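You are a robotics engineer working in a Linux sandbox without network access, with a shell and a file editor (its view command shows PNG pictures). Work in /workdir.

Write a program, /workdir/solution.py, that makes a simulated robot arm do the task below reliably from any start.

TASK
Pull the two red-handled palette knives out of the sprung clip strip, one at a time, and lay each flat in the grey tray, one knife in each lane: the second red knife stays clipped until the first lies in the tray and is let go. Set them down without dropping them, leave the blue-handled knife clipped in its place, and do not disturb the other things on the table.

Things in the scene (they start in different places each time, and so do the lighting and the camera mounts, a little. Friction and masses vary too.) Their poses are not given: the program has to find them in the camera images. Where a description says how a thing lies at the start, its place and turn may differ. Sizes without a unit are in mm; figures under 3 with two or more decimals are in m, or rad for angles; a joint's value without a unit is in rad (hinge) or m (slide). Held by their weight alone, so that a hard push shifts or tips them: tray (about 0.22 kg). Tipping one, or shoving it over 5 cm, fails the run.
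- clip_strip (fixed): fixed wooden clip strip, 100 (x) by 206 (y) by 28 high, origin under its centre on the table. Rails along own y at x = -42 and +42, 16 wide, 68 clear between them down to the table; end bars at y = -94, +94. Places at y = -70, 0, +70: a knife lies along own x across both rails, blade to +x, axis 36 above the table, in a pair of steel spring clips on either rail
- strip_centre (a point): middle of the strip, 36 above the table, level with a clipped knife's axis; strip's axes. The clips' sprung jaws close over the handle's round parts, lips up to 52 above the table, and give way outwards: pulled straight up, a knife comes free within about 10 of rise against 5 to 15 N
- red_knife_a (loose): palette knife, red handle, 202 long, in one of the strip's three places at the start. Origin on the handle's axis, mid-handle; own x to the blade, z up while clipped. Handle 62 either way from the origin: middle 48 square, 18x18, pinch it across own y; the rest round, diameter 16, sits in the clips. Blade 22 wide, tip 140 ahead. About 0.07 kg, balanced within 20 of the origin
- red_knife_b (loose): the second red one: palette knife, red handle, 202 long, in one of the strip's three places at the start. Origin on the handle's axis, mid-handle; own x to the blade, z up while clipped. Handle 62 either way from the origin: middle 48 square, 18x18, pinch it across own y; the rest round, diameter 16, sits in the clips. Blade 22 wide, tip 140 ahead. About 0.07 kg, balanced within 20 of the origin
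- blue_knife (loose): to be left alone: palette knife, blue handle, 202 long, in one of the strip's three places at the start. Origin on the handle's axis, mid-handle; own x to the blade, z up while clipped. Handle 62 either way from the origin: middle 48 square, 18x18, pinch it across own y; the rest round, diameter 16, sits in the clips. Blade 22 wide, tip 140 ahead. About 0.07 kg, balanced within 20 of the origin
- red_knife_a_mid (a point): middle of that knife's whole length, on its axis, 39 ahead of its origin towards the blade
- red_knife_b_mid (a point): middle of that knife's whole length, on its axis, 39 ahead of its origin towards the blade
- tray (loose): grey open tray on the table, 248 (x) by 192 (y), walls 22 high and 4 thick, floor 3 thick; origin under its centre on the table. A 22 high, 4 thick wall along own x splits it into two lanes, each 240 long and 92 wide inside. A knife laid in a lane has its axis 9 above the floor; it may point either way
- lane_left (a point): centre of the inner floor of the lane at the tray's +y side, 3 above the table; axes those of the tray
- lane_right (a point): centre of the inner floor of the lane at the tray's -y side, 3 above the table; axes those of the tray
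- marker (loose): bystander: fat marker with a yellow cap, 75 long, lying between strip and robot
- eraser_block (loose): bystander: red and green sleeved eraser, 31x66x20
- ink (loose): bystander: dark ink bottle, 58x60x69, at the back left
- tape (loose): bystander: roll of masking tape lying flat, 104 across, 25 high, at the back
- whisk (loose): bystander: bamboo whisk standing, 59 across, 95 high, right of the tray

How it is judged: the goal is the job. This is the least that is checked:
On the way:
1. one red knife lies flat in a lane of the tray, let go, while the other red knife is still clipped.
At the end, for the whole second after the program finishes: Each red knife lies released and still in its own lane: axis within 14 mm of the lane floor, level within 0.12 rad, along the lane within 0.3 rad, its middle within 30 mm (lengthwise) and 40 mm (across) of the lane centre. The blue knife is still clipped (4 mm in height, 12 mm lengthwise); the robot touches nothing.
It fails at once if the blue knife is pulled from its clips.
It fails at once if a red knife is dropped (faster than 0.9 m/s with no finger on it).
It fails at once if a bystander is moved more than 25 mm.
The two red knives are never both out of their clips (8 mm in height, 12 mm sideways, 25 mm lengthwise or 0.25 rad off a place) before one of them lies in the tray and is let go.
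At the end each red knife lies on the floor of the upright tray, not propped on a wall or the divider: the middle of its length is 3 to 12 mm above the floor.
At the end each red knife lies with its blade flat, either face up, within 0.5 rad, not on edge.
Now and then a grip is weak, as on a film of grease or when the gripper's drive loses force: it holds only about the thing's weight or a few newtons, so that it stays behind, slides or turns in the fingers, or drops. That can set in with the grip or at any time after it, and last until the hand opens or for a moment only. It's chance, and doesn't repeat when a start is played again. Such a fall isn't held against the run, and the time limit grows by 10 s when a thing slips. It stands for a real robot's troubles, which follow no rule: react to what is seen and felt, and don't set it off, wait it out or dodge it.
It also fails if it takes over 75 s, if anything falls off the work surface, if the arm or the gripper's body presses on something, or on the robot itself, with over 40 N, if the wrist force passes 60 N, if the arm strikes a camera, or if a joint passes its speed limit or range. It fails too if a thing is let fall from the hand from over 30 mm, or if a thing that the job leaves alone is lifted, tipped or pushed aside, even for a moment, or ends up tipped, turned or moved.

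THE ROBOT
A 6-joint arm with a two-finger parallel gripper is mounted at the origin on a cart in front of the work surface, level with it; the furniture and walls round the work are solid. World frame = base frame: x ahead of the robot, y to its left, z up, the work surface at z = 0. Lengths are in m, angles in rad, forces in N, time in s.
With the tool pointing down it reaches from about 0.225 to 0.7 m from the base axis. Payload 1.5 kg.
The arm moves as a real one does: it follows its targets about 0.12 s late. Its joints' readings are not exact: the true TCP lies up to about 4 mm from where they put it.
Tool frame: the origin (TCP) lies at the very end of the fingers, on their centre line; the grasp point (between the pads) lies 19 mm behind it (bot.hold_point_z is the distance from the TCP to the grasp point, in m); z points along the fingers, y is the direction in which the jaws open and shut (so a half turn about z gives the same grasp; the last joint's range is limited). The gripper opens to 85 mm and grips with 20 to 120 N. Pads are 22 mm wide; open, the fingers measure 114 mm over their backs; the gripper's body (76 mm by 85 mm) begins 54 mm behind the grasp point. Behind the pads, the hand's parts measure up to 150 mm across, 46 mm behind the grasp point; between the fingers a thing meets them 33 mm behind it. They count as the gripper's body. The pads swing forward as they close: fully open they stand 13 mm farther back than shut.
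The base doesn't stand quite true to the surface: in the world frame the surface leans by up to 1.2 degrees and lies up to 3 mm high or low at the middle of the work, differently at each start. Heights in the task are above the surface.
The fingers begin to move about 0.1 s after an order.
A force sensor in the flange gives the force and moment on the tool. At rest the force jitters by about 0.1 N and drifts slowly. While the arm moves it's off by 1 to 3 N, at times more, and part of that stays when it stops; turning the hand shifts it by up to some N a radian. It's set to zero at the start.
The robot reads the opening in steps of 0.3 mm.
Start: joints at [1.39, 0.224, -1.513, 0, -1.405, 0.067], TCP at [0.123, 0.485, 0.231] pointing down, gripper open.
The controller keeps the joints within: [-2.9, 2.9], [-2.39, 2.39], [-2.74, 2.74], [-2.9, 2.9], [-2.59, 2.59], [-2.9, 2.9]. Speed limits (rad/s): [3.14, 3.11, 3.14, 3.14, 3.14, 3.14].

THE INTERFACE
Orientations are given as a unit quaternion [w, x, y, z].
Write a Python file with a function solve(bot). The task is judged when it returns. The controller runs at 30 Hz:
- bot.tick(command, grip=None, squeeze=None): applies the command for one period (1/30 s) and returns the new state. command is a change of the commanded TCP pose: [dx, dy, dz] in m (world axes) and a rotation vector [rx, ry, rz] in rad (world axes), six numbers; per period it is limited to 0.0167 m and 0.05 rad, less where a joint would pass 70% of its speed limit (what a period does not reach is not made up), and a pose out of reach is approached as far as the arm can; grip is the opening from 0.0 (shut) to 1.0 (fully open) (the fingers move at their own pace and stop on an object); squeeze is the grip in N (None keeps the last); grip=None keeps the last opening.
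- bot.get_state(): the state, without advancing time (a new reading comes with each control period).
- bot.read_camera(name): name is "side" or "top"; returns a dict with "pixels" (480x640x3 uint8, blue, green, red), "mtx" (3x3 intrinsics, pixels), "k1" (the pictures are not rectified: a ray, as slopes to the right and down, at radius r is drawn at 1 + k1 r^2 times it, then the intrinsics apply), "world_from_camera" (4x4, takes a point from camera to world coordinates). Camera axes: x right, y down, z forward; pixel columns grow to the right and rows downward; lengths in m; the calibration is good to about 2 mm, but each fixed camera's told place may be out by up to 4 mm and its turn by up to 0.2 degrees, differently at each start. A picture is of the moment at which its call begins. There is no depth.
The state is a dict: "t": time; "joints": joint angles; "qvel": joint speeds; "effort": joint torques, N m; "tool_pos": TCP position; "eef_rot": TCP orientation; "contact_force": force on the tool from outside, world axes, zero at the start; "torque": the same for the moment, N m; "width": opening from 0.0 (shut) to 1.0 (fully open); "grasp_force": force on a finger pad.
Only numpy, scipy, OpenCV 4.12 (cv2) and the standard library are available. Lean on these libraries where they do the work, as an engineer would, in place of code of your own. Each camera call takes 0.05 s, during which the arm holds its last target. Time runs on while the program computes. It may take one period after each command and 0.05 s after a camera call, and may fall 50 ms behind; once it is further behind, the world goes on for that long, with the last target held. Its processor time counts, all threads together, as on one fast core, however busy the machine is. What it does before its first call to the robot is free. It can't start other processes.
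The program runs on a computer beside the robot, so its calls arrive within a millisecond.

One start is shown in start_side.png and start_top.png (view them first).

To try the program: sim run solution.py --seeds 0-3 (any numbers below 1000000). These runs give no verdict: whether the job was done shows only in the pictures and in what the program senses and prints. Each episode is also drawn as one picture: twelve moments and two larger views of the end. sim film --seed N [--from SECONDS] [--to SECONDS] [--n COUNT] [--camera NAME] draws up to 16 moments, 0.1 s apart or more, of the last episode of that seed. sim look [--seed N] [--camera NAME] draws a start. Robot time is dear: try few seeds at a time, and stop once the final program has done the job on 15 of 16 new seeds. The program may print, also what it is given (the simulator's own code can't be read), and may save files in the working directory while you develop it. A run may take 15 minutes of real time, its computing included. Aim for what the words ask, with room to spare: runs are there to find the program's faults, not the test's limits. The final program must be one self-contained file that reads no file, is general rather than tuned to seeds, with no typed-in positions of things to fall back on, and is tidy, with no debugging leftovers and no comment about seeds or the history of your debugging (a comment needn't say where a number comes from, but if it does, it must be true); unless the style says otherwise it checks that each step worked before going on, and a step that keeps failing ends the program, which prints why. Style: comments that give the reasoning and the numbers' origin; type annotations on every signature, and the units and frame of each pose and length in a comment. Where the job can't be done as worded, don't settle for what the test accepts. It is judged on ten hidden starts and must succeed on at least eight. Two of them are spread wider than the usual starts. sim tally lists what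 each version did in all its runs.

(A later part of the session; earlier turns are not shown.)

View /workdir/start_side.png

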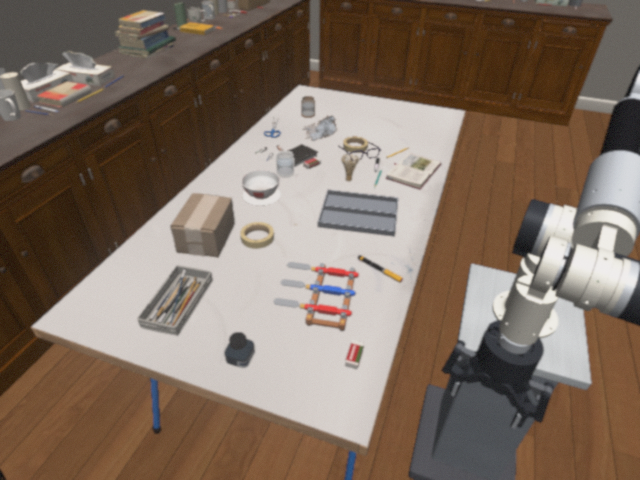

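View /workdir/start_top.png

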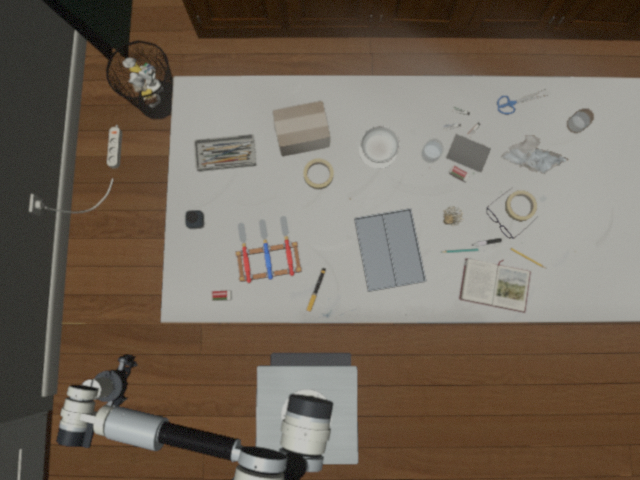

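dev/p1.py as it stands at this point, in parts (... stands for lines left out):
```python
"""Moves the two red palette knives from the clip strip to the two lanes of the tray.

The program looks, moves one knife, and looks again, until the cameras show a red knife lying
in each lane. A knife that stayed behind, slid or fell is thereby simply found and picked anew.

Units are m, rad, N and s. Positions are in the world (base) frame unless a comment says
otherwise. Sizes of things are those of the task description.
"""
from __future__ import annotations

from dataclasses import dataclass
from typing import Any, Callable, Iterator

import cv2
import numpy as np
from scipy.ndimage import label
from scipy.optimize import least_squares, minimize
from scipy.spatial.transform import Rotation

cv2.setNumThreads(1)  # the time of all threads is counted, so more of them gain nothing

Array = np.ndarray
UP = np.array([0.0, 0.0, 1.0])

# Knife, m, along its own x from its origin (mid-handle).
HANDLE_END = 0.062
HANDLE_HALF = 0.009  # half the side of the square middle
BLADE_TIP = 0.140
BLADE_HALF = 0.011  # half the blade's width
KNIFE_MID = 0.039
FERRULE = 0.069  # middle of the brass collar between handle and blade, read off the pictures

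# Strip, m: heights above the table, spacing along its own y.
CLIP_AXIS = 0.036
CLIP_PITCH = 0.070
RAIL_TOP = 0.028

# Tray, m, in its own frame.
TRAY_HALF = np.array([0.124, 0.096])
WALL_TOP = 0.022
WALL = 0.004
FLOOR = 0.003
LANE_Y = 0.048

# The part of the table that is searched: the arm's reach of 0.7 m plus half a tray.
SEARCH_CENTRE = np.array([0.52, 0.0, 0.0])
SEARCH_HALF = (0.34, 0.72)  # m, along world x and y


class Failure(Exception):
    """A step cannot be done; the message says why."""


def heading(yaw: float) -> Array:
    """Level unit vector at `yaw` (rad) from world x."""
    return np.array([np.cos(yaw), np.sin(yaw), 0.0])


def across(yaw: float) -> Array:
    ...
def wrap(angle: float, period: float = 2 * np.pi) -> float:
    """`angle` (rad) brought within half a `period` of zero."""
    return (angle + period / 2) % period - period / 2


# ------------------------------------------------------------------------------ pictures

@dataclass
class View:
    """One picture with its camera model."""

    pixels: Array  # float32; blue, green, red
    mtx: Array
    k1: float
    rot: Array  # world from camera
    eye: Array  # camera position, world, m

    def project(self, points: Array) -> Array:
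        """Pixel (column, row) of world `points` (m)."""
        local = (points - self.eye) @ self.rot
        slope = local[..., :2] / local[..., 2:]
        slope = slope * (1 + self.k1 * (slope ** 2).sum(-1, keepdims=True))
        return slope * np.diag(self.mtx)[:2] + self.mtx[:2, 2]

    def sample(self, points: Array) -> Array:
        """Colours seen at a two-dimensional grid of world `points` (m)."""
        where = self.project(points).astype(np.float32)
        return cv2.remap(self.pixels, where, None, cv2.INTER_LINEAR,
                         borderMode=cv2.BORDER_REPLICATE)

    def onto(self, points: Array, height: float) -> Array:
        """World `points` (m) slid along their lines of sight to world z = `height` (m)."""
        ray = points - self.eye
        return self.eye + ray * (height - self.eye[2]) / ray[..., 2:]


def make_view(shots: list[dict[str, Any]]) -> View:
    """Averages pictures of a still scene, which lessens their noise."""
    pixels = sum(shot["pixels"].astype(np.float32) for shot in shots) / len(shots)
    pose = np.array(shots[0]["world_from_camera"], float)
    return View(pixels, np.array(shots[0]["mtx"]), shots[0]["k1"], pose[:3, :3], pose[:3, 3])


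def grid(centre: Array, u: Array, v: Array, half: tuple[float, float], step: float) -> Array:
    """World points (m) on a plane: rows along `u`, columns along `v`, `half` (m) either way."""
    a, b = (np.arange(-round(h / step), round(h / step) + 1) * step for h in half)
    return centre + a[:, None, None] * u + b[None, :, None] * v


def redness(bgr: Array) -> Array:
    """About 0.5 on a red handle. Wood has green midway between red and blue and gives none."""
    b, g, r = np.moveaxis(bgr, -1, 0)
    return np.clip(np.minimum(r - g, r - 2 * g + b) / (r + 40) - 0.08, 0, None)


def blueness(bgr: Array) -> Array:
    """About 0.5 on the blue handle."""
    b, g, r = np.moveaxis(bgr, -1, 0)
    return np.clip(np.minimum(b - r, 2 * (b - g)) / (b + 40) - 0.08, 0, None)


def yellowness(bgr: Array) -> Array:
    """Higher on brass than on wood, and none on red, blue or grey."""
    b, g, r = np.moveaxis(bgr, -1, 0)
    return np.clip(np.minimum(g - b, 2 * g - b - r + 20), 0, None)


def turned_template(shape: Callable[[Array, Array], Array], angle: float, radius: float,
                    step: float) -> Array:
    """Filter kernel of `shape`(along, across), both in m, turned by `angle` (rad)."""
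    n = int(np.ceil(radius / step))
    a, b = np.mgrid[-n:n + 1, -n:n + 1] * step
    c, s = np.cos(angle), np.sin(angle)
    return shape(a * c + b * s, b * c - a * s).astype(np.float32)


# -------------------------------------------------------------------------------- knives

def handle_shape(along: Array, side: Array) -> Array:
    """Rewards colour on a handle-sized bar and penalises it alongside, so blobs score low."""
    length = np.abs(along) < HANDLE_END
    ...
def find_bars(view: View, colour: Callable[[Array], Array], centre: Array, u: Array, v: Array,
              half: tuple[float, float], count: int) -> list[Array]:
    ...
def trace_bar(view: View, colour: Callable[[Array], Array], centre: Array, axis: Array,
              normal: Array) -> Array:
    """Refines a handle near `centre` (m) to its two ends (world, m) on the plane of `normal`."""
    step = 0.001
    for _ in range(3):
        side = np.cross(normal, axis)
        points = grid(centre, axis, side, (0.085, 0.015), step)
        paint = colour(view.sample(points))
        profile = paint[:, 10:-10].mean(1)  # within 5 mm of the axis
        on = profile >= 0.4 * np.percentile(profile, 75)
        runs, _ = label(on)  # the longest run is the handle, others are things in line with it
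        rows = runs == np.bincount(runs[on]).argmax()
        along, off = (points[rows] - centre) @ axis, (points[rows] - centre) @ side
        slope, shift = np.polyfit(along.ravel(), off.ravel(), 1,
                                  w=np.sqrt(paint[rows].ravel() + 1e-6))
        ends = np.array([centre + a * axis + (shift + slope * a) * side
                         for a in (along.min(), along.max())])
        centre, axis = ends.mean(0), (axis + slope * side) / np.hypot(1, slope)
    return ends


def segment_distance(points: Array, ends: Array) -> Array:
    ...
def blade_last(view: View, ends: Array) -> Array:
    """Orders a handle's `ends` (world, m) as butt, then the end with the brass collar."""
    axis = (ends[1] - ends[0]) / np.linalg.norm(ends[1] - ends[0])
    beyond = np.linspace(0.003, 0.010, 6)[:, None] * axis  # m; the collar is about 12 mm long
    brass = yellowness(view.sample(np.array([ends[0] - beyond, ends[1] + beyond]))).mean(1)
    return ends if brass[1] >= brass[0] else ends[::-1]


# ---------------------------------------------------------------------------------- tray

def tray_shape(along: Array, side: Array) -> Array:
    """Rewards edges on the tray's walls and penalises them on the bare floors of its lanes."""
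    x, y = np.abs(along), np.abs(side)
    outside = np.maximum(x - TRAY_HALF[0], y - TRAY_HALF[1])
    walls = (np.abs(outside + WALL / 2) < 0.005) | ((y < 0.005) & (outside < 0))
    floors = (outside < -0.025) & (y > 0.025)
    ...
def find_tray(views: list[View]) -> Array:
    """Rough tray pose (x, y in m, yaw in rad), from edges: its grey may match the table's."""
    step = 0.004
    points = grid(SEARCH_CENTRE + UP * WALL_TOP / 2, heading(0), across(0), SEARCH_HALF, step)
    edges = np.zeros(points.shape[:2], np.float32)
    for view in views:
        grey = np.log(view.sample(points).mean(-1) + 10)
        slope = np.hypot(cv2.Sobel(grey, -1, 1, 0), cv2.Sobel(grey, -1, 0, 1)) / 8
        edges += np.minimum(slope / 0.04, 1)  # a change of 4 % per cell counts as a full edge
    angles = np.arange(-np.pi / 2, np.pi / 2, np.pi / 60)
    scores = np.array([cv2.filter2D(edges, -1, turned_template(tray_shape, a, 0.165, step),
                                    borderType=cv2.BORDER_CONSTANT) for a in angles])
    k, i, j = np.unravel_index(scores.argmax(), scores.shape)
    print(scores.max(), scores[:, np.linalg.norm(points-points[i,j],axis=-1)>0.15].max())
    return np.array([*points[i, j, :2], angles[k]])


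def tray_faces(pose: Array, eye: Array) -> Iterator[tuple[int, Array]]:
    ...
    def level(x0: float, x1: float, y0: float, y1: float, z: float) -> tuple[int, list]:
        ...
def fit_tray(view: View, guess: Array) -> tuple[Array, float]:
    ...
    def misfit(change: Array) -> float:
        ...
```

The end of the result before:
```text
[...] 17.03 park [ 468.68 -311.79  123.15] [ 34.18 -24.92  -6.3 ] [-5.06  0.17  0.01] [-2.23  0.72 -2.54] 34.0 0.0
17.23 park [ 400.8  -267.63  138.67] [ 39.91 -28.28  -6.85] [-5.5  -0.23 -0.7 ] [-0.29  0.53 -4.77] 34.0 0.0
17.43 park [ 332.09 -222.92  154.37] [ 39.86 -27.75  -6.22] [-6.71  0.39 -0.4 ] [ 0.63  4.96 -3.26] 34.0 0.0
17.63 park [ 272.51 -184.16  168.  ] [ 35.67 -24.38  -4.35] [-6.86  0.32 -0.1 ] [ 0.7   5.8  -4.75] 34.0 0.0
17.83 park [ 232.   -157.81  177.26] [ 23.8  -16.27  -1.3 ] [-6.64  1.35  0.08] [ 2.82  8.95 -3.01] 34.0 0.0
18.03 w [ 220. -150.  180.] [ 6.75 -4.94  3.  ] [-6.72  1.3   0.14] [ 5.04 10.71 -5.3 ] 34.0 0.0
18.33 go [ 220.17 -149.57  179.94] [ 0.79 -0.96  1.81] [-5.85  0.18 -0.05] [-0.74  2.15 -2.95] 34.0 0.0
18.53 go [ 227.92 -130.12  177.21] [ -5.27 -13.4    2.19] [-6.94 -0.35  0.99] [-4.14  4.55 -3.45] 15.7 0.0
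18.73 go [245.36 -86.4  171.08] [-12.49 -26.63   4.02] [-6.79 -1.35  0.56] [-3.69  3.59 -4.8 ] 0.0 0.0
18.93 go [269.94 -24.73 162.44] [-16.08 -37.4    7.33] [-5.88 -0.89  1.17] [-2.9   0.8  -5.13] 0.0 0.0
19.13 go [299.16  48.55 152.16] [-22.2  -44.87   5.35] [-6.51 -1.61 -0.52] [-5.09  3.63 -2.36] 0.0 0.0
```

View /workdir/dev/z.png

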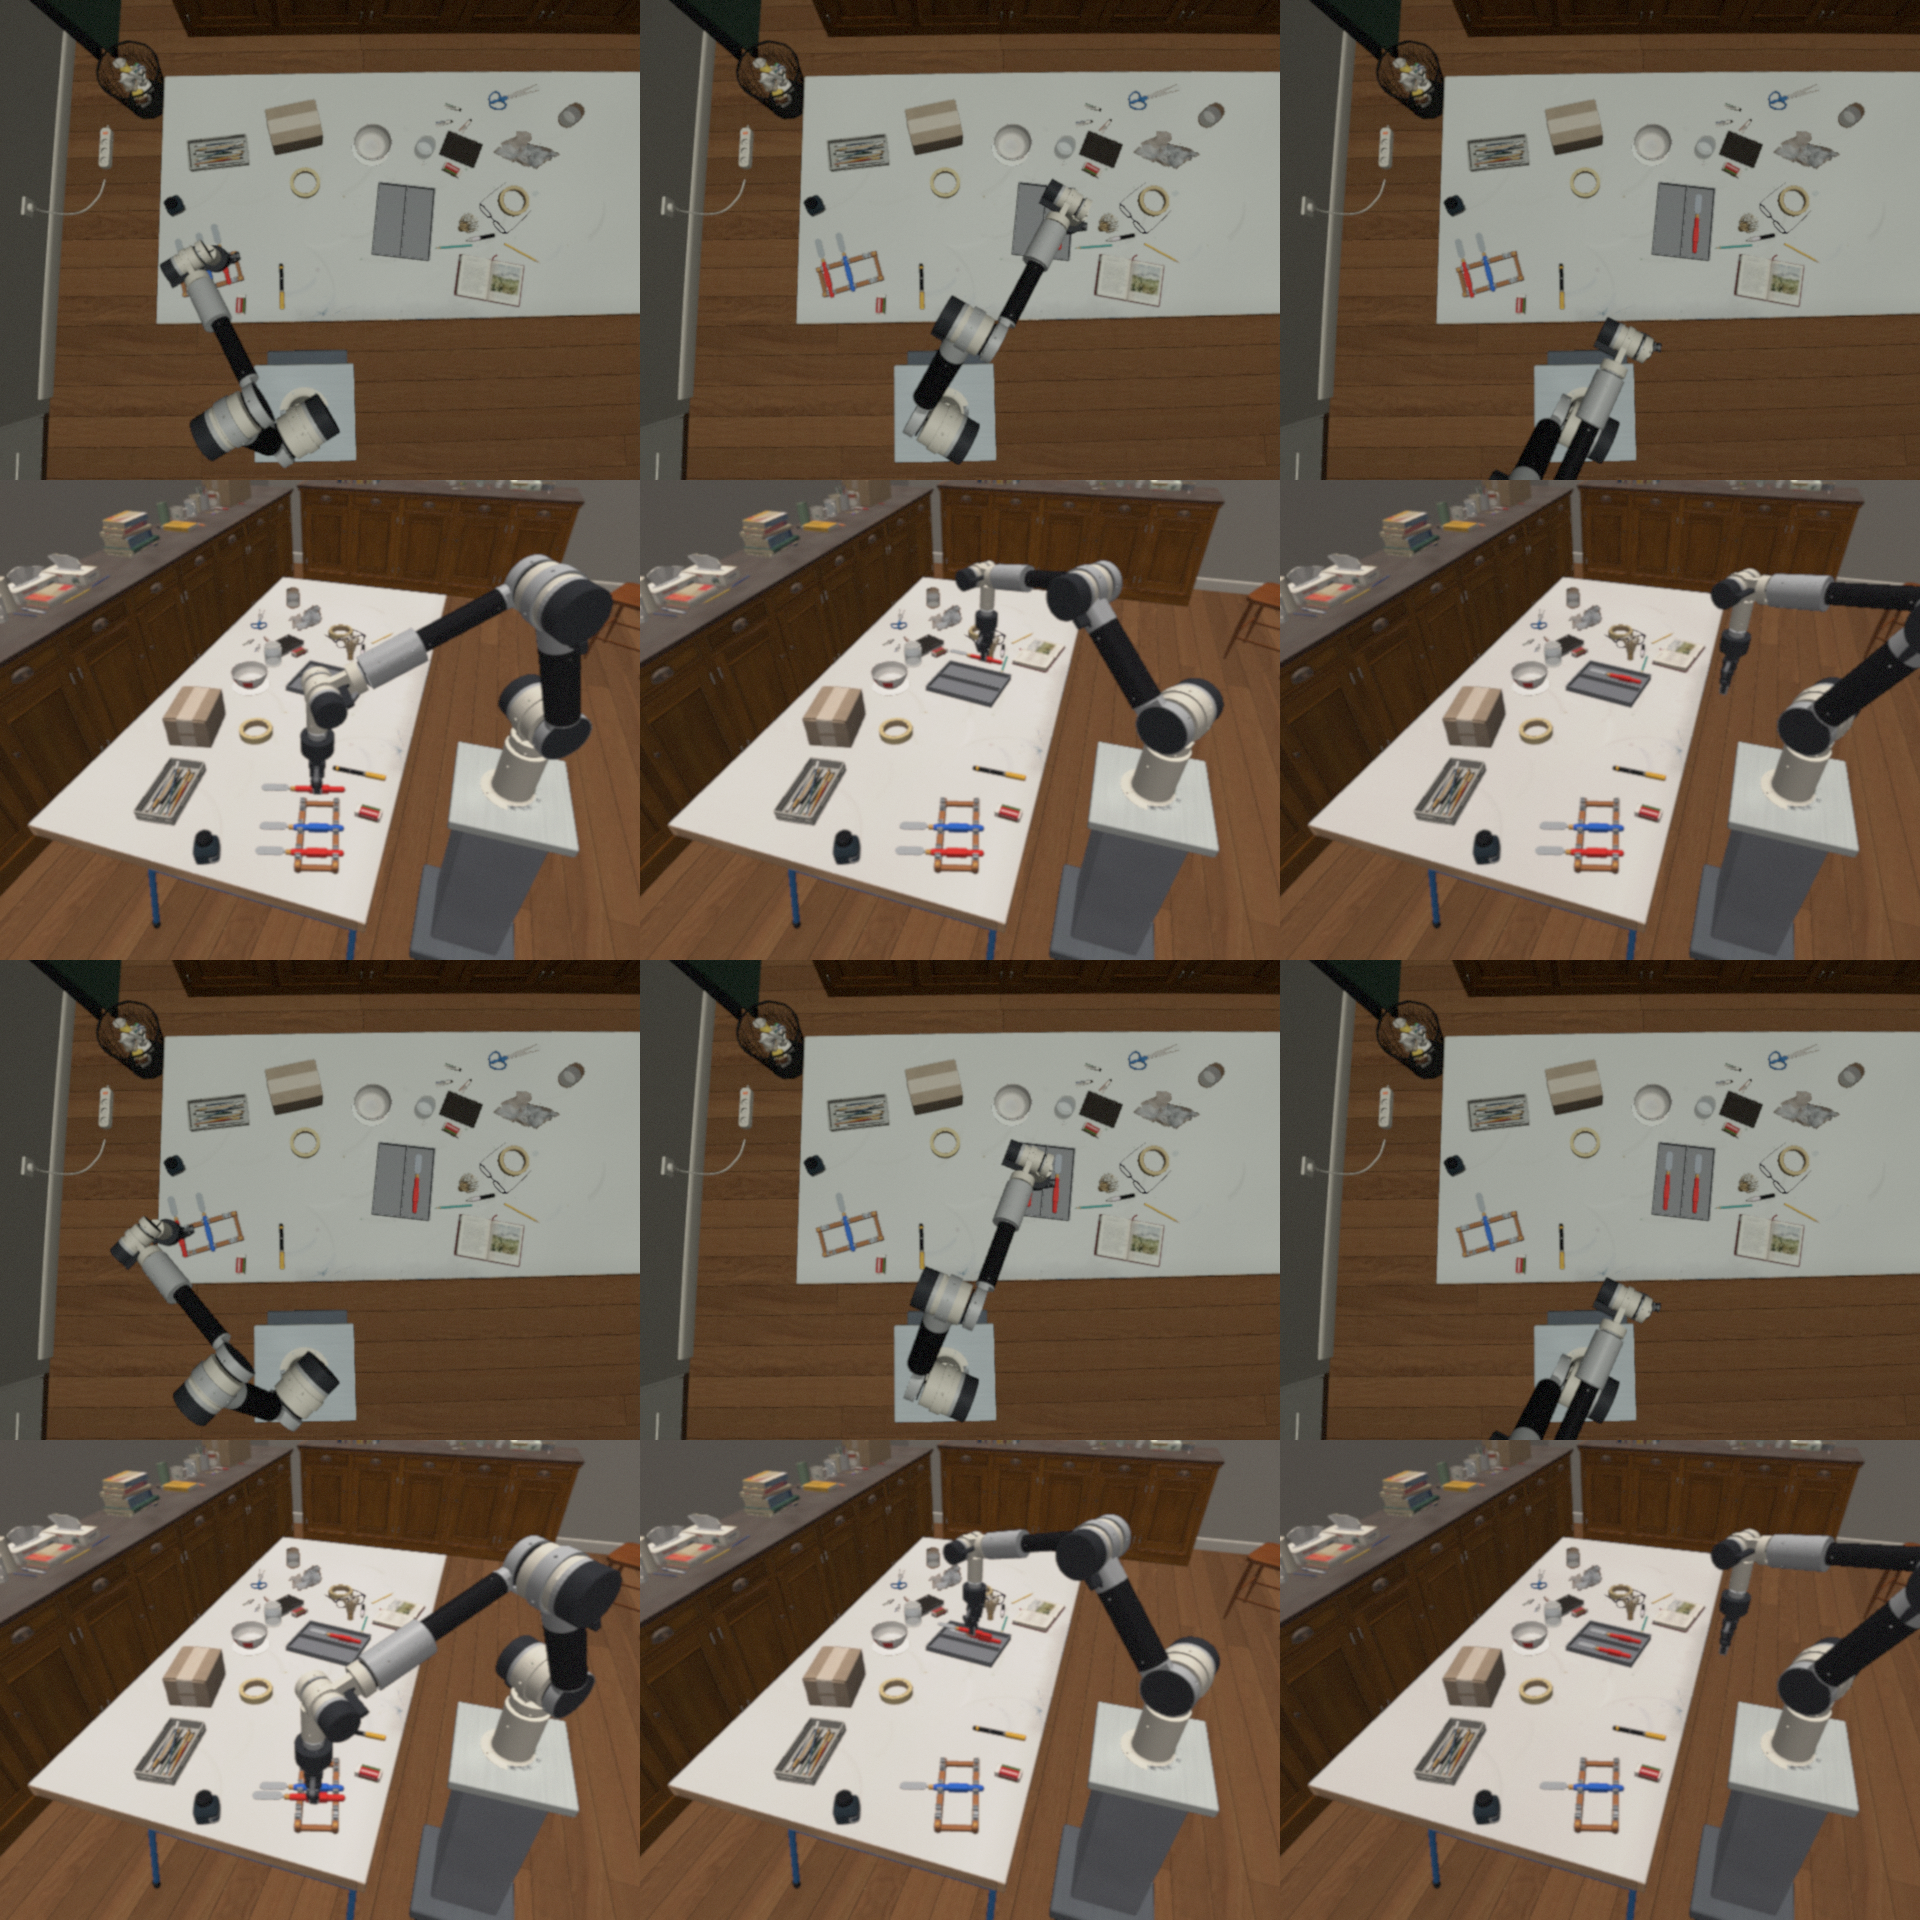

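```bash
cd /workdir; python3 - <<'E'
s=open('dev/p1.py').read()
s=s.replace("    print(scores.max(), scores[:, np.linalg.norm(points-points[i,j],axis=-1)>0.15].max())\n","")
s=s.replace("from dataclasses import dataclass","from dataclasses import dataclass, replace")
s=s.replace("import label","import binary_closing, label").replace("least_squares, minimize","minimize")
s=s.replace("FERRULE = 0.069  # middle of the brass collar between handle and blade, read off the pictures\n","PAINT_END = 0.058  # the red reaches this far either way, as measured in the pictures\n")
s=s.replace('''class Failure(Exception):
    """A step cannot be done; the message says why."""
''','''# Hand, m.
STROKE = 0.085
PAD_HALF = 0.011
FINGER = 0.0145  # thickness: (114 over the backs - 85 opening) / 2
# The fingertips pass the knife's axis by this much, which keeps them 3 mm over the strip's end
# bars (an outer knife is too near those for a finger to go between) and 4 mm over the tray floor.
GRIP_DEPTH = 0.005
GRIP_ALONG = 0.007  # from the origin towards the blade; the pads are still all on the square

# Heights above the table, m.
CARRY_Z = 0.085  # knife's axis: clear of the clips (52 mm) and the ink (69 mm), yet a short fall
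TRAVEL_Z = 0.125  # empty hand: clear of the whisk (95 mm)
# TCP, world, m: drawn in towards the base and away from the side camera, hiding none of the work.
PARK = np.array([0.22, -0.15, 0.16])


class Failure(Exception):
    """The job cannot be finished; the message says why."""


class Mishap(Exception):
    """This try at a knife went wrong, but the hand is empty and another may follow."""
''')
s=s.replace('''              normal: Array) -> Array:
    """Refines a handle near `centre` (m) to its two ends (world, m) on the plane of `normal`."""
''','''              normal: Array, gap: float = 0.001) -> Array:
    """Refines a handle near `centre` (m) to its two ends (world, m) on the plane of `normal`.

    Stretches of up to `gap` (m) may be hidden, as by a finger.
    """
''').replace('''        runs, _ = label(on)''','''        on |= binary_closing(on, np.ones(round(gap / step)))
        runs, _ = label(on)''')
s=s.replace('''# ---------------------------------------------------------------------------------- tray
''','''@dataclass
class Knife:
    """A knife's pose in the table frame."""

    origin: Array  # m
    axis: Array  # unit vector towards the blade

    @property
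    def yaw(self) -> float:
        """Bearing of the blade from world x, rad."""
        return float(np.arctan2(self.axis[1], self.axis[0]))

    @property
    def dip(self) -> float:
        """Slope, rad, positive with the blade down."""
        return float(-np.arcsin(self.axis[2]))

    def at(self, along: float) -> Array:
        """Point (m) on the axis, `along` (m) ahead of the origin."""
        return self.origin + along * self.axis


def knife_between(ends: Array) -> Knife:
    """The knife whose painted handle runs from ends[0] (butt) to ends[1], both in m."""
    return Knife(ends.mean(0), (ends[1] - ends[0]) / np.linalg.norm(ends[1] - ends[0]))


def triangulate(top: View, side: View, ends: Array) -> Knife:
    """Slides a red handle's `ends` (m) along the top camera's rays until the side view agrees."""
    heights = np.arange(HANDLE_HALF, 0.075, 0.0015)  # from lying on the table to atop the clips
    options = np.array([top.onto(ends, height) for height in heights])
    butts, collars = np.meshgrid(np.arange(len(heights)), np.arange(len(heights)))
    pairs = np.stack([options[butts.ravel(), 0], options[collars.ravel(), 1]], axis=1)
    share = np.linspace(0, 1, 24)[:, None]
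    lines = pairs[:, :1] * (1 - share) + pairs[:, 1:] * share
    # Blurred by a third of the handle's width, so that the match peaks on its axis.
    paint = replace(side, pixels=cv2.GaussianBlur(redness(side.pixels), (0, 0), 2.0))
    # Things tend to lie low; that decides where the handle is hidden from the side.
    score = paint.sample(lines).mean(1) - 0.5 * pairs[:, :, 2].mean(1)
    return knife_between(pairs[score.argmax()])


def find_held(side: View, pads: Array, forward: Array) -> Knife | None:
    """The knife pinched at `pads` (m), its blade on the side of the level vector `forward`.

    It can only slide and turn in the plane between the pads, so one camera is enough.
    """
    dips, offsets = (g.reshape(-1, 1, 1) for g in np.meshgrid(
        np.arange(-1.2, 1.7, 0.04), np.arange(-0.012, 0.013, 0.003)))
    axes = np.cos(dips) * forward - np.sin(dips) * UP
    normals = np.sin(dips) * forward + np.cos(dips) * UP
    step = 0.005
    lines = pads + offsets * normals + np.arange(-0.09, 0.091, step)[:, None] * axes
    paint = np.minimum(redness(side.sample(lines)) / 0.3, 1)
    best = paint.sum(1).argmax()
    if paint[best].sum() * step < 0.035:  # even one side of the finger shows more handle
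        return None
    ends = trace_bar(side, redness, np.average(lines[best], 0, paint[best]), axes[best, 0],
                     np.cross(forward, UP), gap=0.045)
    knife = knife_between(ends)
    if np.linalg.norm(ends[1] - ends[0]) < 1.8 * PAINT_END:  # the upper end is behind the hand
        knife.origin = (ends[1] - PAINT_END * knife.axis if knife.dip > 0
                        else ends[0] + PAINT_END * knife.axis)
    return knife


# ---------------------------------------------------------------------------------- tray
''')
s=s.replace('''Units are m, rad, N and s. Positions are in the world (base) frame unless a comment says
otherwise. Sizes of things are those of the task description.
''','''Units are m, rad, N and s. Sizes of things are those of the task description. The arm works in
the world (base) frame. What the cameras find is in the table frame: the world frame as the top
camera's calibration has it, with z = 0 on the table. The two differ by some mm, which the hand
learns by touch (Scene.to_world).
''')
s+='''

def tray_local(tray: Array, points: Array) -> Array:
    """Table-frame `points` (m) as x, y (m) in the frame of `tray` (x, y, z in m, yaw in rad)."""
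    return (points - tray[:3]) @ np.array([heading(tray[3]), across(tray[3])]).T


def wall_clearance(tray: Array, points: Array) -> Array:
    """Level distance (m) from table-frame `points` (m) to the nearest wall of `tray`."""
    local = np.abs(tray_local(tray, points))
    beyond = np.max(local - (TRAY_HALF - WALL / 2), axis=-1)
    return np.where(beyond > 0, beyond, np.minimum(-beyond, local[..., 1])) - WALL / 2


# ----------------------------------------------------------------------------------- arm

def hand_rotation(angles: Array) -> Rotation:
    """Tool orientation for yaw, pitch and roll (rad, world); all zero is straight down."""
    return Rotation.from_euler("ZYX", angles + [0, 0, np.pi])


class Arm:
    """Straight, force-guarded moves. A pose is TCP x, y, z (world, m), yaw, pitch, roll (rad)."""

    RATE = 30  # control periods a second

    def __init__(self, bot: Any) -> None:
        self.bot = bot
        self.state = bot.get_state()
        self.target = np.zeros(6)
        self.target = self.pose

    @property
    def pose(self) -> Array:
        """Measured pose, its angles taken on the turn nearest the target's."""
        w, x, y, z = self.state["eef_rot"]
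        angles = Rotation.from_quat([x, y, z, w]).as_euler("ZYX") - [0, 0, np.pi]
        return np.r_[self.state["tool_pos"], self.target[3:] + wrap(angles - self.target[3:])]

    @property
    def force(self) -> Array:
        """Wrist force, N, world. Its zero wanders by several N, so only changes are used."""
        return np.array(self.state["contact_force"])

    @property
    def opening(self) -> float:
        """Distance between the pads, m."""
        return self.state["width"] * STROKE

    def step(self, pose: Array, **hand: float) -> None:
        """One control period with `pose` as the target."""
        turn = hand_rotation(pose[3:]) * hand_rotation(self.target[3:]).inv()
        self.state = self.bot.tick(np.r_[pose[:3] - self.target[:3], turn.as_rotvec()], **hand)
        self.target = pose.copy()

    def rest(self, seconds: float) -> Array:
        """Holds still; returns the force (N, world) averaged over the last 0.1 s."""
        forces = []
        for _ in range(round(seconds * self.RATE)):
            self.step(self.target)
            forces.append(self.force)
        return np.mean(forces[-3:], axis=0)

    def fingers(self, opening: float, squeeze: float = 20.0, wait: bool = True) -> None:
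        """Orders an `opening` (m) and a `squeeze` (N), and waits until the fingers stop."""
        self.step(self.target, grip=opening / STROKE, squeeze=squeeze)
        if wait:
            self.rest(0.17)  # they start 0.1 s late
            for _ in range(15):
                before = self.opening
                self.rest(0.1)
                if abs(self.opening - before) < 0.0005:  # under two steps of the reading
                    break

    def move(self, position: Array, angles: Array | None = None, speed: float = 0.3,
             guard: float = 15.0, stop: Callable[[], bool] | None = None) -> bool:
        """Eases to `position` (world, m) at a mean `speed` (m/s); tells whether it got there.

        Ends early if the force changes by `guard` (N) or if `stop` says so. The peak speed is
        1.5 times the mean: 0.3 m/s and 0.8 rad/s stay within what one period allows.
        """
        start, zero = self.target, self.force
        change = np.r_[position, start[3:] if angles is None else angles] - start
        length = np.linalg.norm(change[:3])
        seconds = max(length / speed, np.linalg.norm(change[3:]) / 0.8,
                      np.sqrt(6 * length / 1.5), 0.1)  # the third keeps to 1.5 m/s^2
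        for share in np.linspace(0, 1, int(np.ceil(seconds * self.RATE)) + 1)[1:]:
            self.step(start + change * share ** 2 * (3 - 2 * share))
            if np.linalg.norm(self.force - zero) > guard:
                self.step(self.pose)  # takes back the lead that the target has on the arm
                return False
            if stop is not None and stop():
                return False
        return True

    def settle(self) -> None:
        """Waits for the arm to catch up, and makes up for what the controller left out."""
        goal = self.target
        for _ in range(3):
            self.rest(0.2)
            for _ in range(self.RATE):
                if np.abs(self.state["qvel"]).max() < 0.02:
                    break
                self.step(self.target)
            miss = goal - self.pose
            # Friction in the joints alone leaves up to about 3 mm.
            if np.linalg.norm(miss[:3]) < 0.005 and np.linalg.norm(miss[3:]) < 0.02:
                return
            self.target = self.pose
            self.move(goal[:3], goal[3:], speed=0.1)
        raise Failure(f"the arm does not reach {goal[:3].round(3)}")

    def lower_to_touch(self, floor: float, threshold: float = 3.0) -> bool:
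        """Creeps down until something pushes back by `threshold` (N) or world z is `floor` (m).

        At 15 mm/s the arm's lag adds only some 10 N to the contact.
        """
        zero = self.rest(0.1)
        while self.pose[2] > floor and self.target[2] > floor - 0.006:
            self.step(self.target - np.r_[UP * 0.015 / self.RATE, 0, 0, 0])
            if self.force[2] - zero[2] > threshold:
                return True
        self.step(np.r_[self.target[:2], floor, self.target[3:]])
        return False

    def yield_sideways(self, zero: Array) -> None:
        """Shifts along the jaws until the force there is back at `zero` (N, world)."""
        jaws = across(self.target[3])
        sense = np.sign((self.force - zero) @ jaws)
        for _ in range(self.RATE):  # at most 15 mm, the room that the open fingers had
            push = (self.force - zero) @ jaws
            if push * sense < 2.0:
                break
            self.step(self.target + np.r_[jaws * sense * 0.015 / self.RATE, 0, 0, 0])


# --------------------------------------------------------------------------------- scene

class Scene:
    """What is known of the table and the things on it, in the table frame."""

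    def __init__(self, bot: Any) -> None:
        self.bot = bot
        self.touches: list[Array] = []  # points of the table's surface, world, m
        self.shift = np.zeros(3)  # world minus table frame in x and y, m
        self.photograph()
        x, y, yaw = find_tray([self.top, self.side])
        self.tray, _ = fit_tray(self.top, np.array([x, y, 0.0, yaw]))  # x, y, z in m, yaw in rad
        tray_seen, explained = fit_tray(self.side, self.tray)
        if explained < 0.5:
            raise Failure("the tray is not to be seen")
        self.places = [knife_between(ends) for ends in self.red_handles(CLIP_AXIS)]
        self.blue = self.find_blue(self.places[0].origin, 0.22)  # two places and half a handle
        # The side camera puts things some mm away from where the top one does, mostly because
        # the table leans. That is measured at both ends of the work and taken out in side_at.
        blue_seen = trace_bar(self.side, blueness, self.blue.origin, self.blue.axis, UP).mean(0)
        self.parallax = np.array([self.blue.origin - blue_seen, (self.tray - tray_seen)[:3]])
        self.marks = np.array([self.blue.origin, self.tray[:3]])
        self.knives = list(self.places)

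    def photograph(self) -> None:
        """Takes fresh pictures with both cameras."""
        self.top, self.side = (make_view([self.bot.read_camera(name) for _ in range(2)])
                               for name in ("top", "side"))

    def red_handles(self, height: float) -> list[Array]:
        """Butt and collar (m) of both red handles, as the top camera sees them at `height` (m)."""
        bars = find_bars(self.top, redness, SEARCH_CENTRE + UP * height, heading(0), across(0),
                         SEARCH_HALF, 2)
        if len(bars) < 2:
            raise Failure(f"{len(bars)} of the two red knives can be seen")
        return [blade_last(self.top, ends) for ends in bars]

    def find_blue(self, near: Array, reach: float) -> Knife:
        """The clipped blue knife, sought within `reach` (m) of `near` (m)."""
        bars = find_bars(self.top, blueness, near, heading(0), across(0), (reach, reach), 1)
        if not bars:
            raise Failure("the blue knife is not to be seen in the strip")
        return knife_between(blade_last(self.top, bars[0]))

    def side_at(self, view: View, point: Array) -> View:
        """A side `view`, shifted so that it agrees with the top camera around `point` (m)."""
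        span = (self.marks[1] - self.marks[0])[:2]
        share = (point - self.marks[0])[:2] @ span / (span @ span)
        return replace(view, eye=view.eye + np.array([1 - share, share]) @ self.parallax)

    def update(self) -> None:
        """Finds the red knives and the tray again. The arm has to be parked."""
        self.photograph()
        self.knives = [triangulate(self.top, self.side_at(self.side, ends.mean(0)), ends)
                       for ends in self.red_handles(WALL_TOP)]
        self.tray, _ = fit_tray(self.top, self.tray)
        blue = self.find_blue(self.blue.origin, 0.09)
        if np.linalg.norm(blue.origin - self.blue.origin) > 0.012:
            raise Failure("the blue knife has left its place")

    def to_world(self, point: Array) -> Array:
        """World position (m) of a table-frame `point` (m).

        The table is a plane fitted to the touches (good to 1.5 mm) and drawn towards level
        by its stated tolerances, 3 mm at the middle of the work and 1.2 degrees.
        """
        def terms(at: Array) -> Array:
            return np.r_[1.0, (at - SEARCH_CENTRE)[:2]]

        rows = [*np.diag([1 / 0.003, 1 / 0.02, 1 / 0.02])]
        rows += [terms(touch) / 0.0015 for touch in self.touches]
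        heights = [0, 0, 0] + [touch[2] / 0.0015 for touch in self.touches]
        plane = np.linalg.lstsq(np.array(rows), np.array(heights, float), rcond=None)[0]
        return point + self.shift + UP * (terms(point) @ plane)

    def to_table(self, point: Array) -> Array:
        """Table-frame position (m) of a world `point` (m)."""
        return 2 * point - self.to_world(point)

    def is_clipped(self, knife: Knife) -> bool:
        """Whether `knife` is where a red knife was at the start, to within the cameras' error."""
        return any(np.linalg.norm((knife.origin - place.origin)[:2]) < 0.008
                   and abs(knife.origin[2] - CLIP_AXIS) < 0.006 and abs(knife.dip) < 0.1
                   and abs(wrap(knife.yaw - place.yaw)) < 0.06 for place in self.places)

    def lane_of(self, knife: Knife) -> int:
        """+1 or -1 if `knife` lies on the floor of the left or the right lane, else 0."""
        ends = tray_local(self.tray, np.array([knife.at(-HANDLE_END), knife.at(BLADE_TIP)]))
        lane = int(np.sign(ends[0, 1]))
        room = np.array([TRAY_HALF[0] - WALL, LANE_Y - WALL / 2 - 0.006])  # for its axis
        inside = np.all(np.abs(ends - [0, lane * LANE_Y]) < room + [0.002, 0])
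        along = abs(wrap(knife.yaw - self.tray[3], np.pi)) < 0.27  # the task allows 0.3
        low = knife.origin[2] < FLOOR + HANDLE_HALF + 0.009  # on the other knife it is 18 higher
        return lane if inside and along and low else 0


# ----------------------------------------------------------------------------------- job

class Job:
    """The steps of moving the knives."""

    TRIES = 7  # two go on the knives themselves; the time limit has no room for more than five

    def __init__(self, bot: Any) -> None:
        self.bot = bot
        self.scene = Scene(bot)
        self.arm = Arm(bot)
        self.facing = 1  # +1 if the held knife's blade is on the tool's +x side, else -1
        self.tried: list[Array] = []  # where stray knives have been pinched, table frame, m

    def run(self) -> None:
        """Moves knives until one lies in each lane."""
        for _ in range(self.TRIES):
            task = self.next_task()
            if task is None:
                return
            knife, lane = task
            try:
                self.pick(knife)
                self.set_down(*self.carry(lane))
            except Mishap as mishap:
                print(f"{self.arm.state['t']:.1f} s: {mishap}; looking again")
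            self.travel(PARK, 0.0)
            self.scene.update()
        if self.next_task() is not None:
            raise Failure(f"the knives are not both in their lanes after {self.TRIES} tries")

    def next_task(self) -> tuple[Knife, int] | None:
        """The knife to move next and its lane, or None when the job is done.

        A stray knife goes first, since the other may not leave its clips until then. Else the
        order is right knife first and left lane first: then the red knife that is not held is
        never behind the held one in the side camera's picture.
        """
        scene = self.scene
        taken: dict[int, Knife] = {}
        waiting = []
        for knife in sorted(scene.knives, key=lambda k: k.origin[2]):
            lane = scene.lane_of(knife)
            if lane and lane not in taken:
                taken[lane] = knife
            else:
                waiting.append(knife)
        if not waiting:
            return None
        knife = min(waiting, key=lambda k: (scene.is_clipped(k), k.origin[1]))
        return knife, -1 if 1 in taken else 1

    def travel(self, position: Array, yaw: float) -> None:
        """Takes the empty hand up, and then to `position` (world, m) and `yaw` (rad)."""
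        arm = self.arm
        up = np.r_[arm.target[:2], max(arm.target[2], TRAVEL_Z)]
        if not (arm.move(up, guard=25.0) and arm.move(position, np.array([yaw, 0, 0]))):
            raise Failure("the empty hand ran into something")
        arm.settle()

    def pick(self, knife: Knife) -> None:
        """Pinches `knife` across its handle and lifts it to the carrying height."""
        arm, scene = self.arm, self.scene
        clipped = scene.is_clipped(knife)
        # 50 mm leaves 16 mm beside the handle and 21 mm to the next knife.
        along, opening = (GRIP_ALONG, 0.050) if clipped else self.choose_pinch(knife)
        # The last joint is the base's bearing less the hand's yaw, and ends at 2.9 rad.
        bearing = np.arctan2(knife.origin[1], knife.origin[0])
        self.facing = 1 if abs(knife.yaw - bearing) < 2.6 else -1
        yaw = knife.yaw if self.facing > 0 else wrap(knife.yaw + np.pi)
        spot = scene.to_world(knife.at(along))
        arm.fingers(0.0 if clipped else opening, wait=False)
        self.travel(np.r_[spot[:2], TRAVEL_Z], yaw)
        if clipped:
            spot[2] = self.feel_handle(spot)
            arm.fingers(opening)
        self.straddle(spot, clipped)

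        zero = arm.rest(0.1)
        arm.fingers(0.0)
        if not 0.012 < arm.opening < 0.027:  # from the round part to the square's diagonal
            found = arm.opening
            arm.fingers(opening)
            raise Mishap(f"the fingers closed to {found * 1000:.0f} mm, not on a handle")
        # Centred on the knife, the hand pulls straight; the shift is also the cameras' error.
        arm.yield_sideways(zero)
        if clipped:
            scene.shift += across(yaw) * ((arm.target[:3] - spot) @ across(yaw))
        # One clip may let go before the other: 7 N at 42 mm must not turn the knife in the pads.
        arm.fingers(0.0, squeeze=70.0, wait=False)
        arm.rest(0.2)

        start = arm.target[:3]
        # The clips let go within 10 mm and 15 N, and the squeeze preloads the wrist by 20 N.
        if not arm.move(start + UP * 0.025, speed=0.03, guard=50.0):
            arm.move(start, speed=0.03, guard=60.0)
            arm.fingers(opening)
            raise Mishap("the knife does not come free")
        self.check_held("the knife stayed behind")
        top = scene.to_world(np.r_[spot[:2], max(CARRY_Z, knife.origin[2] + 0.04)])[2]
        arm.move(np.r_[start[:2], top - GRIP_DEPTH], speed=0.1, guard=30.0)
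        arm.rest(0.2)

    def feel_handle(self, spot: Array) -> float:
        """World z (m) of a clipped knife's axis near `spot` (world, m), felt with shut fingers.

        The table's height is unsure by more than the fingertips' room above the strip.
        """
        arm = self.arm
        unsure = 0.006 if self.scene.touches else 0.013  # m; 3 high, 6 by leaning, 4 the TCP's
        arm.move(spot + UP * (HANDLE_HALF + unsure), speed=0.12)
        arm.rest(0.2)
        if not arm.lower_to_touch(spot[2] + HANDLE_HALF - unsure - 0.002):
            raise Mishap("no handle is felt where it was seen")
        axis_z = arm.pose[2] - HANDLE_HALF
        self.scene.touches.append(np.r_[spot[:2], axis_z - CLIP_AXIS])
        arm.move(np.r_[spot[:2], axis_z + HANDLE_HALF + 0.008], guard=30.0)
        return axis_z

    def choose_pinch(self, knife: Knife) -> tuple[float, float]:
        """Where along a stray `knife` (m) and how far open (m) the fingers have most room."""
        scene = self.scene

        def cost(pinch: tuple[float, float]) -> float:
            along, opening = pinch
            spot = knife.at(along)
            total = abs(along - GRIP_ALONG) / 0.04 + (0.046 - opening) / 0.03
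            total += sum(np.linalg.norm(spot - old) < 0.008 for old in self.tried)
            for sign in (1, -1):
                centre = spot + sign * across(knife.yaw) * (opening + FINGER) / 2
                under = grid(centre, heading(knife.yaw), across(knife.yaw),
                             (PAD_HALF + 0.003, FINGER / 2), 0.002)
                # Bare table or floor is of one colour; the walls hardly show from above.
                total += scene.top.sample(under).std(axis=(0, 1)).max() / 15
                if spot[2] - GRIP_DEPTH < WALL_TOP + 0.003:
                    total += 2 * (wall_clearance(scene.tray, under).min() < 0.002)
            return total

        along, opening = min(((along, opening) for opening in (0.046, 0.034) for along in
                              (GRIP_ALONG, 0.013, -0.003, -0.013, 0.038, -0.038)), key=cost)
        self.tried.append(knife.at(along))
        return along, opening

    def straddle(self, spot: Array, felt: bool) -> None:
        """Lowers the open fingers round a handle whose axis is at `spot` (world, m).

        Unless its height has been `felt`, they creep, and may well meet what the knife lies on.
        """
        arm = self.arm
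        if felt:
            blocked = not arm.move(spot - UP * GRIP_DEPTH, speed=0.035, guard=5.0)
            arm.rest(0.2)
        else:
            arm.move(spot + UP * (HANDLE_HALF + 0.008), speed=0.12, guard=6.0)
            arm.rest(0.2)
            blocked = arm.lower_to_touch(spot[2] - GRIP_DEPTH - 0.002)
        if blocked:
            reached = arm.pose[2]
            if reached > spot[2] + 0.003:  # the pads would get under a third of the handle
                raise Mishap("something is in the way of the fingers")
            # The pads swing 2 to 3 mm forward as they close.
            arm.move(np.r_[spot[:2], reached + 0.003], guard=30.0)
            arm.rest(0.3)

    def check_held(self, otherwise: str) -> None:
        """Raises a Mishap saying `otherwise` if the fingers have shut on nothing."""
        if self.arm.opening < 0.004:
            raise Mishap(otherwise)

    def pads(self) -> Array:
        """Where the pads hold a knife's axis, table frame, m."""
        pose = self.arm.pose
        return self.scene.to_table(pose[:3] - hand_rotation(pose[3:]).apply(UP * GRIP_DEPTH))

    def hand_at(self, pads: Array, angles: Array) -> Array:
        """TCP (world, m) that puts the pads at `pads` (table frame, m) with `angles` (rad)."""
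        return self.scene.to_world(pads) + hand_rotation(angles).apply(UP * GRIP_DEPTH)

    def inspect(self, before: tuple[float, float]) -> tuple[float, float]:
        """The held knife's dip (rad), and how far ahead of its origin it is pinched (m).

        If the camera cannot see it although the fingers feel it, `before` still stands.
        """
        self.check_held("the knife slipped out of the fingers")
        self.arm.state = self.bot.get_state()
        pads, forward = self.pads(), self.facing * heading(self.arm.pose[3])
        side = self.scene.side_at(make_view([self.bot.read_camera("side")]), pads)
        knife = find_held(side, pads, forward)
        if knife is None:
            return before
        dip = np.arctan2(-knife.axis[2], knife.axis @ forward)
        return float(dip), float((pads - knife.origin) @ knife.axis)

    def carry(self, lane: int) -> tuple[Array, float, float]:
        """Takes the held knife over `lane`, watching whether it slides or turns.

        Returns where the pads have to end (table frame, m), the knife's dip (rad), and the
        distance (m) from the pads to its lower end.
        """
        arm, tray = self.arm, self.scene.tray
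        dip, along = self.inspect((0.0, GRIP_ALONG))
        ticks = 0

        def turned() -> bool:
            nonlocal ticks
            ticks += 1
            self.check_held("the knife slipped out of the fingers")
            return ticks % 10 == 0 and abs(self.inspect((dip, along))[0] - dip) > 0.2

        def lower_arm() -> float:
            return BLADE_TIP - along if dip > 0 else HANDLE_END + along

        def height() -> float:
            return max(CARRY_Z, 0.062 + lower_arm() * abs(np.sin(dip)))  # 10 mm over the clips

        for _ in range(6):
            if abs(dip) > 0.1:
                # Up to 0.5 rad the hand can lean and still be clear of the tray's walls.
                pitch = np.clip(arm.target[4] - self.facing * dip, -0.5, 0.5)
                angles = np.array([arm.target[3], pitch, 0])
                arm.move(self.hand_at(np.r_[self.pads()[:2], height()], angles), angles, 0.15)
                arm.rest(0.2)
                dip, along = self.inspect((dip, along))
            # 3 mm towards the divider keeps the hand's body further from things beside the tray.
            centre = tray[:3] + lane * (LANE_Y - 0.003) * across(tray[3])
            goal = centre + self.facing * (along - KNIFE_MID) * heading(tray[3])
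            goal[2] = FLOOR + HANDLE_HALF
            angles = np.array([tray[3], arm.target[4], 0])
            over = self.hand_at(np.r_[goal[:2], height()], angles)
            if np.linalg.norm((over - arm.target[:3])[:2]) < 0.012:
                return goal, dip, lower_arm()
            if arm.move(over, angles, speed=0.25, guard=10.0, stop=turned):
                arm.settle()
            else:
                arm.rest(0.3)
            dip, along = self.inspect((dip, along))
        raise Failure("the knife cannot be brought over its lane")

    def set_down(self, goal: Array, dip: float, lower_arm: float) -> None:
        """Lays the knife down with the pads at `goal` (table frame, m) and lets go.

        If it still dips (rad), its lower end, `lower_arm` (m) from the pads, lands first, and
        the hand swings down about that end while the knife turns level between the pads.
        """
        arm = self.arm
        angles = arm.target[3:]
        to_end = np.sign(dip) * self.facing * heading(angles[0]) * lower_arm
        sloping = abs(dip) > 0.1
        arm.fingers(0.0, squeeze=20.0 if sloping else 70.0, wait=False)
        unsure = 0.014  # m: the table's height, and the knife's own in the fingers
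        for slope in [*np.arange(abs(dip), 0.1, -0.25), 0.0]:
            pads = goal + to_end * (1 - np.cos(slope)) + UP * (lower_arm * np.sin(slope) + unsure)
            if not arm.move(self.hand_at(pads, angles), speed=0.09, guard=10.0):
                break
            self.check_held("the knife slipped out of the fingers")
        else:
            arm.rest(0.2)
            # Turning the knife in the pads takes a few N at its end, which is not the floor yet.
            if not arm.lower_to_touch(self.hand_at(goal, angles)[2] - unsure,
                                      6.0 if sloping else 3.0):
                raise Failure("the tray's floor is not felt where it should be")
        if self.pads()[2] > goal[2] + 0.025:
            raise Failure("the knife is stopped too high above its lane to be let go")
        # 34 mm frees the blade's 22, and leaves the fingers' backs 11 mm from the divider.
        arm.fingers(0.034)
        if arm.opening < 0.028:
            raise Failure("the fingers do not open")


def solve(bot: Any) -> None:
    """Does the job, or prints why it cannot be done."""
    try:
        Job(bot).run()
        print("Both red knives lie in their lanes.")
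    except Failure as failure:
        print(f"Stopped: {failure}.")
'''
open('solution.py','w').write(s)
E
cat > dev/tail.py <<'E'

# ---- dev logging
import pickle,os,traceback
np.set_printoptions(precision=4,suppress=True,linewidth=200)
class Spy:
    def __init__(s,b): s.b=b;s.log=[];s.pics=[];s.tag=''
    def get_state(s): return s.b.get_state()
    def tick(s,*a,**k):
        st=s.b.tick(*a,**k);s.log.append((s.tag,st));return st
    def read_camera(s,n):
        t=s.b.get_state();c=s.b.read_camera(n);s.pics.append((n,t,c));return c
def _wrap(cls,name,show):
    f=getattr(cls,name)
    def g(self,*a,**k):
        old=self.bot.tag
        if name!='inspect': self.bot.tag=name
        try: r=f(self,*a,**k)
        finally: self.bot.tag=old
        m=show(self,r)
        if m: print('  %.1f'%self.bot.get_state()['t'],name,m)
        return r
    setattr(cls,name,g)
INS=[]
def _ins(s,r): INS.append('%.2f/%.0f'%(r[0],r[1]*1e3))
def _c(s,r):
    m=' '.join(INS);INS.clear();return m
_wrap(Job,'inspect',_ins);_wrap(Job,'carry',_c)
_wrap(Job,'pick',lambda s,r:f'w {s.arm.opening*1e3:.1f} shift {s.scene.shift*1e3} touch {[round(t[2]*1e3,1).item() for t in s.scene.touches]}')
_wrap(Job,'set_down',lambda s,r:f'pads z {s.pads()[2]*1e3:.1f} r {np.hypot(*s.arm.pose[:2]):.3f}')
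_wrap(Scene,'update',lambda s,r:' | '.join(f"{(tray_local(s.tray,k.at(KNIFE_MID))*1e3).round()} z{k.origin[2]*1e3:.0f} yaw{k.yaw-s.tray[3]:.2f} dip{k.dip:.2f} L{s.lane_of(k)} C{int(s.is_clipped(k))} {getattr(k,'on_edge','')}" for k in s.knives)+f' tray {s.tray}')
_solve=solve
def solve(bot):
    b=Spy(bot)
    try: _solve(b)
    except Exception: print(traceback.format_exc())
    k=len(os.listdir('/workdir/logs'));pickle.dump((b.log,b.pics),open(f'/workdir/logs/{k}.pkl','wb'));print('log',k,' '.join(INS))
E
mkdir -p logs; cat > dev/run.sh <<'E'
#!/bin/bash
cd /workdir; cat solution.py dev/tail.py $2 > dev/cur.py; sim run dev/cur.py --seeds $1 | grep -v "printed:" | sed 's/(forces smoothed.*limit)//'
E
chmod +x dev/run.sh; dev/run.sh 2-5
```

```text
seed 2: ran (33.42 s, 0.88 s of it while the program computed)
  peaks : {'wrist_N': 26.43, 'joint_speed': 0.39}
      8.6 pick w 16.0 shift [-0.849  -3.3955  0.    ] touch [5.9]
      11.3 carry 0.05/55 0.09/56 0.04/7 0.01/8 -0.01/9 -0.01/10 -0.00/10 -0.00/9
      13.8 set_down pads z 9.9 r 0.537
      16.3 update [ 1. 43.] z13 yaw-0.00 dip0.01 L1 C0  | [-38. 464.] z36 yaw-0.15 dip-0.00 L0 C1  tray [ 0.5541 -0.1399  0.     -0.0951]
      24.1 pick w 15.7 shift [-1.4606 -5.8195  0.    ] touch [5.9, 7.2]
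      27.6 carry 0.05/56 0.06/56 0.08/8 0.01/8 0.23/33 -0.00/11 -0.00/10 0.00/11 0.01/10 0.01/10
      29.7 set_down pads z 16.3 r 0.552
      32.1 update [  1. -50.] z13 yaw-0.00 dip0.01 L-1 C0  | [ 1. 43.] z13 yaw0.00 dip0.01 L1 C0  tray [ 0.554  -0.1397  0.     -0.0964]
    Both red knives lie in their lanes.
    log 3 
seed 3: ran (32.57 s, 0.91 s of it while the program computed)
  peaks : {'wrist_N': 20.02, 'joint_speed': 0.44}
      8.8 pick w 16.0 shift [-0.2258  3.9936  0.    ] touch [-0.9]
      10.9 carry -0.01/13 -0.02/12 -0.03/11 -0.04/9 -0.04/10 -0.04/9
      13.3 set_down pads z 11.4 r 0.648
      16.0 update [ 1. 44.] z14 yaw-0.00 dip-0.00 L1 C0  | [-261.  449.] z37 yaw0.35 dip-0.03 L0 C1  tray [ 0.623  -0.2816  0.     -0.2978]
      23.4 pick w 16.0 shift [-0.2258  3.9936  0.    ] touch [-0.9, -0.3]
      26.2 carry -0.01/12 -0.02/13 -0.01/12 -0.03/12 -0.02/9 -0.03/9 -0.03/7 -0.03/7
      28.6 set_down pads z 10.8 r 0.657
      31.3 update [ -1. -46.] z13 yaw-0.00 dip-0.01 L-1 C0  | [ 1. 44.] z14 yaw-0.00 dip-0.00 L1 C0  tray [ 0.623  -0.2816  0.     -0.2978]
    Both red knives lie in their lanes.
    log 1 
seed 4: ran (31.25 s, 0.92 s of it while the program computed)
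  peaks : {'wrist_N': 25.99, 'joint_speed': 0.42}
      8.9 pick w 16.0 shift [-0.5005 -1.9364  0.    ] touch [4.9]
      10.2 carry 0.03/6 0.04/7 0.03/8 0.02/8
      12.4 set_down pads z 13.8 r 0.584
      15.0 update [-1. 46.] z15 yaw-0.00 dip-0.00 L1 C0  | [115. 321.] z35 yaw-0.37 dip0.01 L0 C1  tray [ 0.6003 -0.194   0.      0.1194]
      22.9 pick w 16.0 shift [-1.8832 -7.2597  0.    ] touch [4.9, 4.3]
      25.0 carry 0.09/11 0.06/11 0.01/10 -0.08/36 0.02/13 0.02/12
      27.3 set_down pads z 13.3 r 0.629
      29.9 update [  0. -49.] z16 yaw-0.01 dip0.01 L-1 C0  | [-1. 47.] z15 yaw-0.00 dip-0.00 L1 C0  tray [ 0.6002 -0.1941  0.      0.1213]
    Both red knives lie in their lanes.
    log 0 
seed 5: ran (33.94 s, 0.92 s of it while the program computed)
  peaks : {'wrist_N': 22.64, 'joint_speed': 0.47}
      8.3 pick w 15.7 shift [-0.1946 -1.4873  0.    ] touch [6.1]
      11.7 carry 0.12/20 -0.10/5 -0.02/24 -0.11/6 -0.11/7 -0.12/8 -0.10/10 -0.13/9 -0.13/10 0.02/10
      13.9 set_down pads z 14.8 r 0.653
      16.7 update [ 0. 43.] z14 yaw-0.00 dip-0.01 L1 C0  | [-151.  579.] z37 yaw-0.16 dip0.01 L0 C1  tray [ 0.6458 -0.2609  0.      0.0298]
      24.3 pick w 16.0 shift [-0.4469 -3.4713  0.    ] touch [6.1, 7.6]
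      27.5 carry -0.02/11 -0.02/12 0.04/8 0.01/9 -0.01/10 -0.18/2 -0.00/12 -0.00/12 0.01/13
      29.8 set_down pads z 13.3 r 0.694
      32.6 update [ 0. 43.] z14 yaw-0.00 dip-0.01 L1 C0  | [  0. -49.] z14 yaw-0.00 dip-0.00 L-1 C0  tray [ 0.6458 -0.2609  0.      0.0298]
    Both red knives lie in their lanes.
    log 2 
seed 2 drawn, picture: /workdir/pics/film_17_2.png
seed 3 drawn, picture: /workdir/pics/film_17_3.png
seed 4 drawn, picture: /workdir/pics/film_17_4.png
seed 5 drawn, picture: /workdir/pics/film_17_5.png
4 run
```

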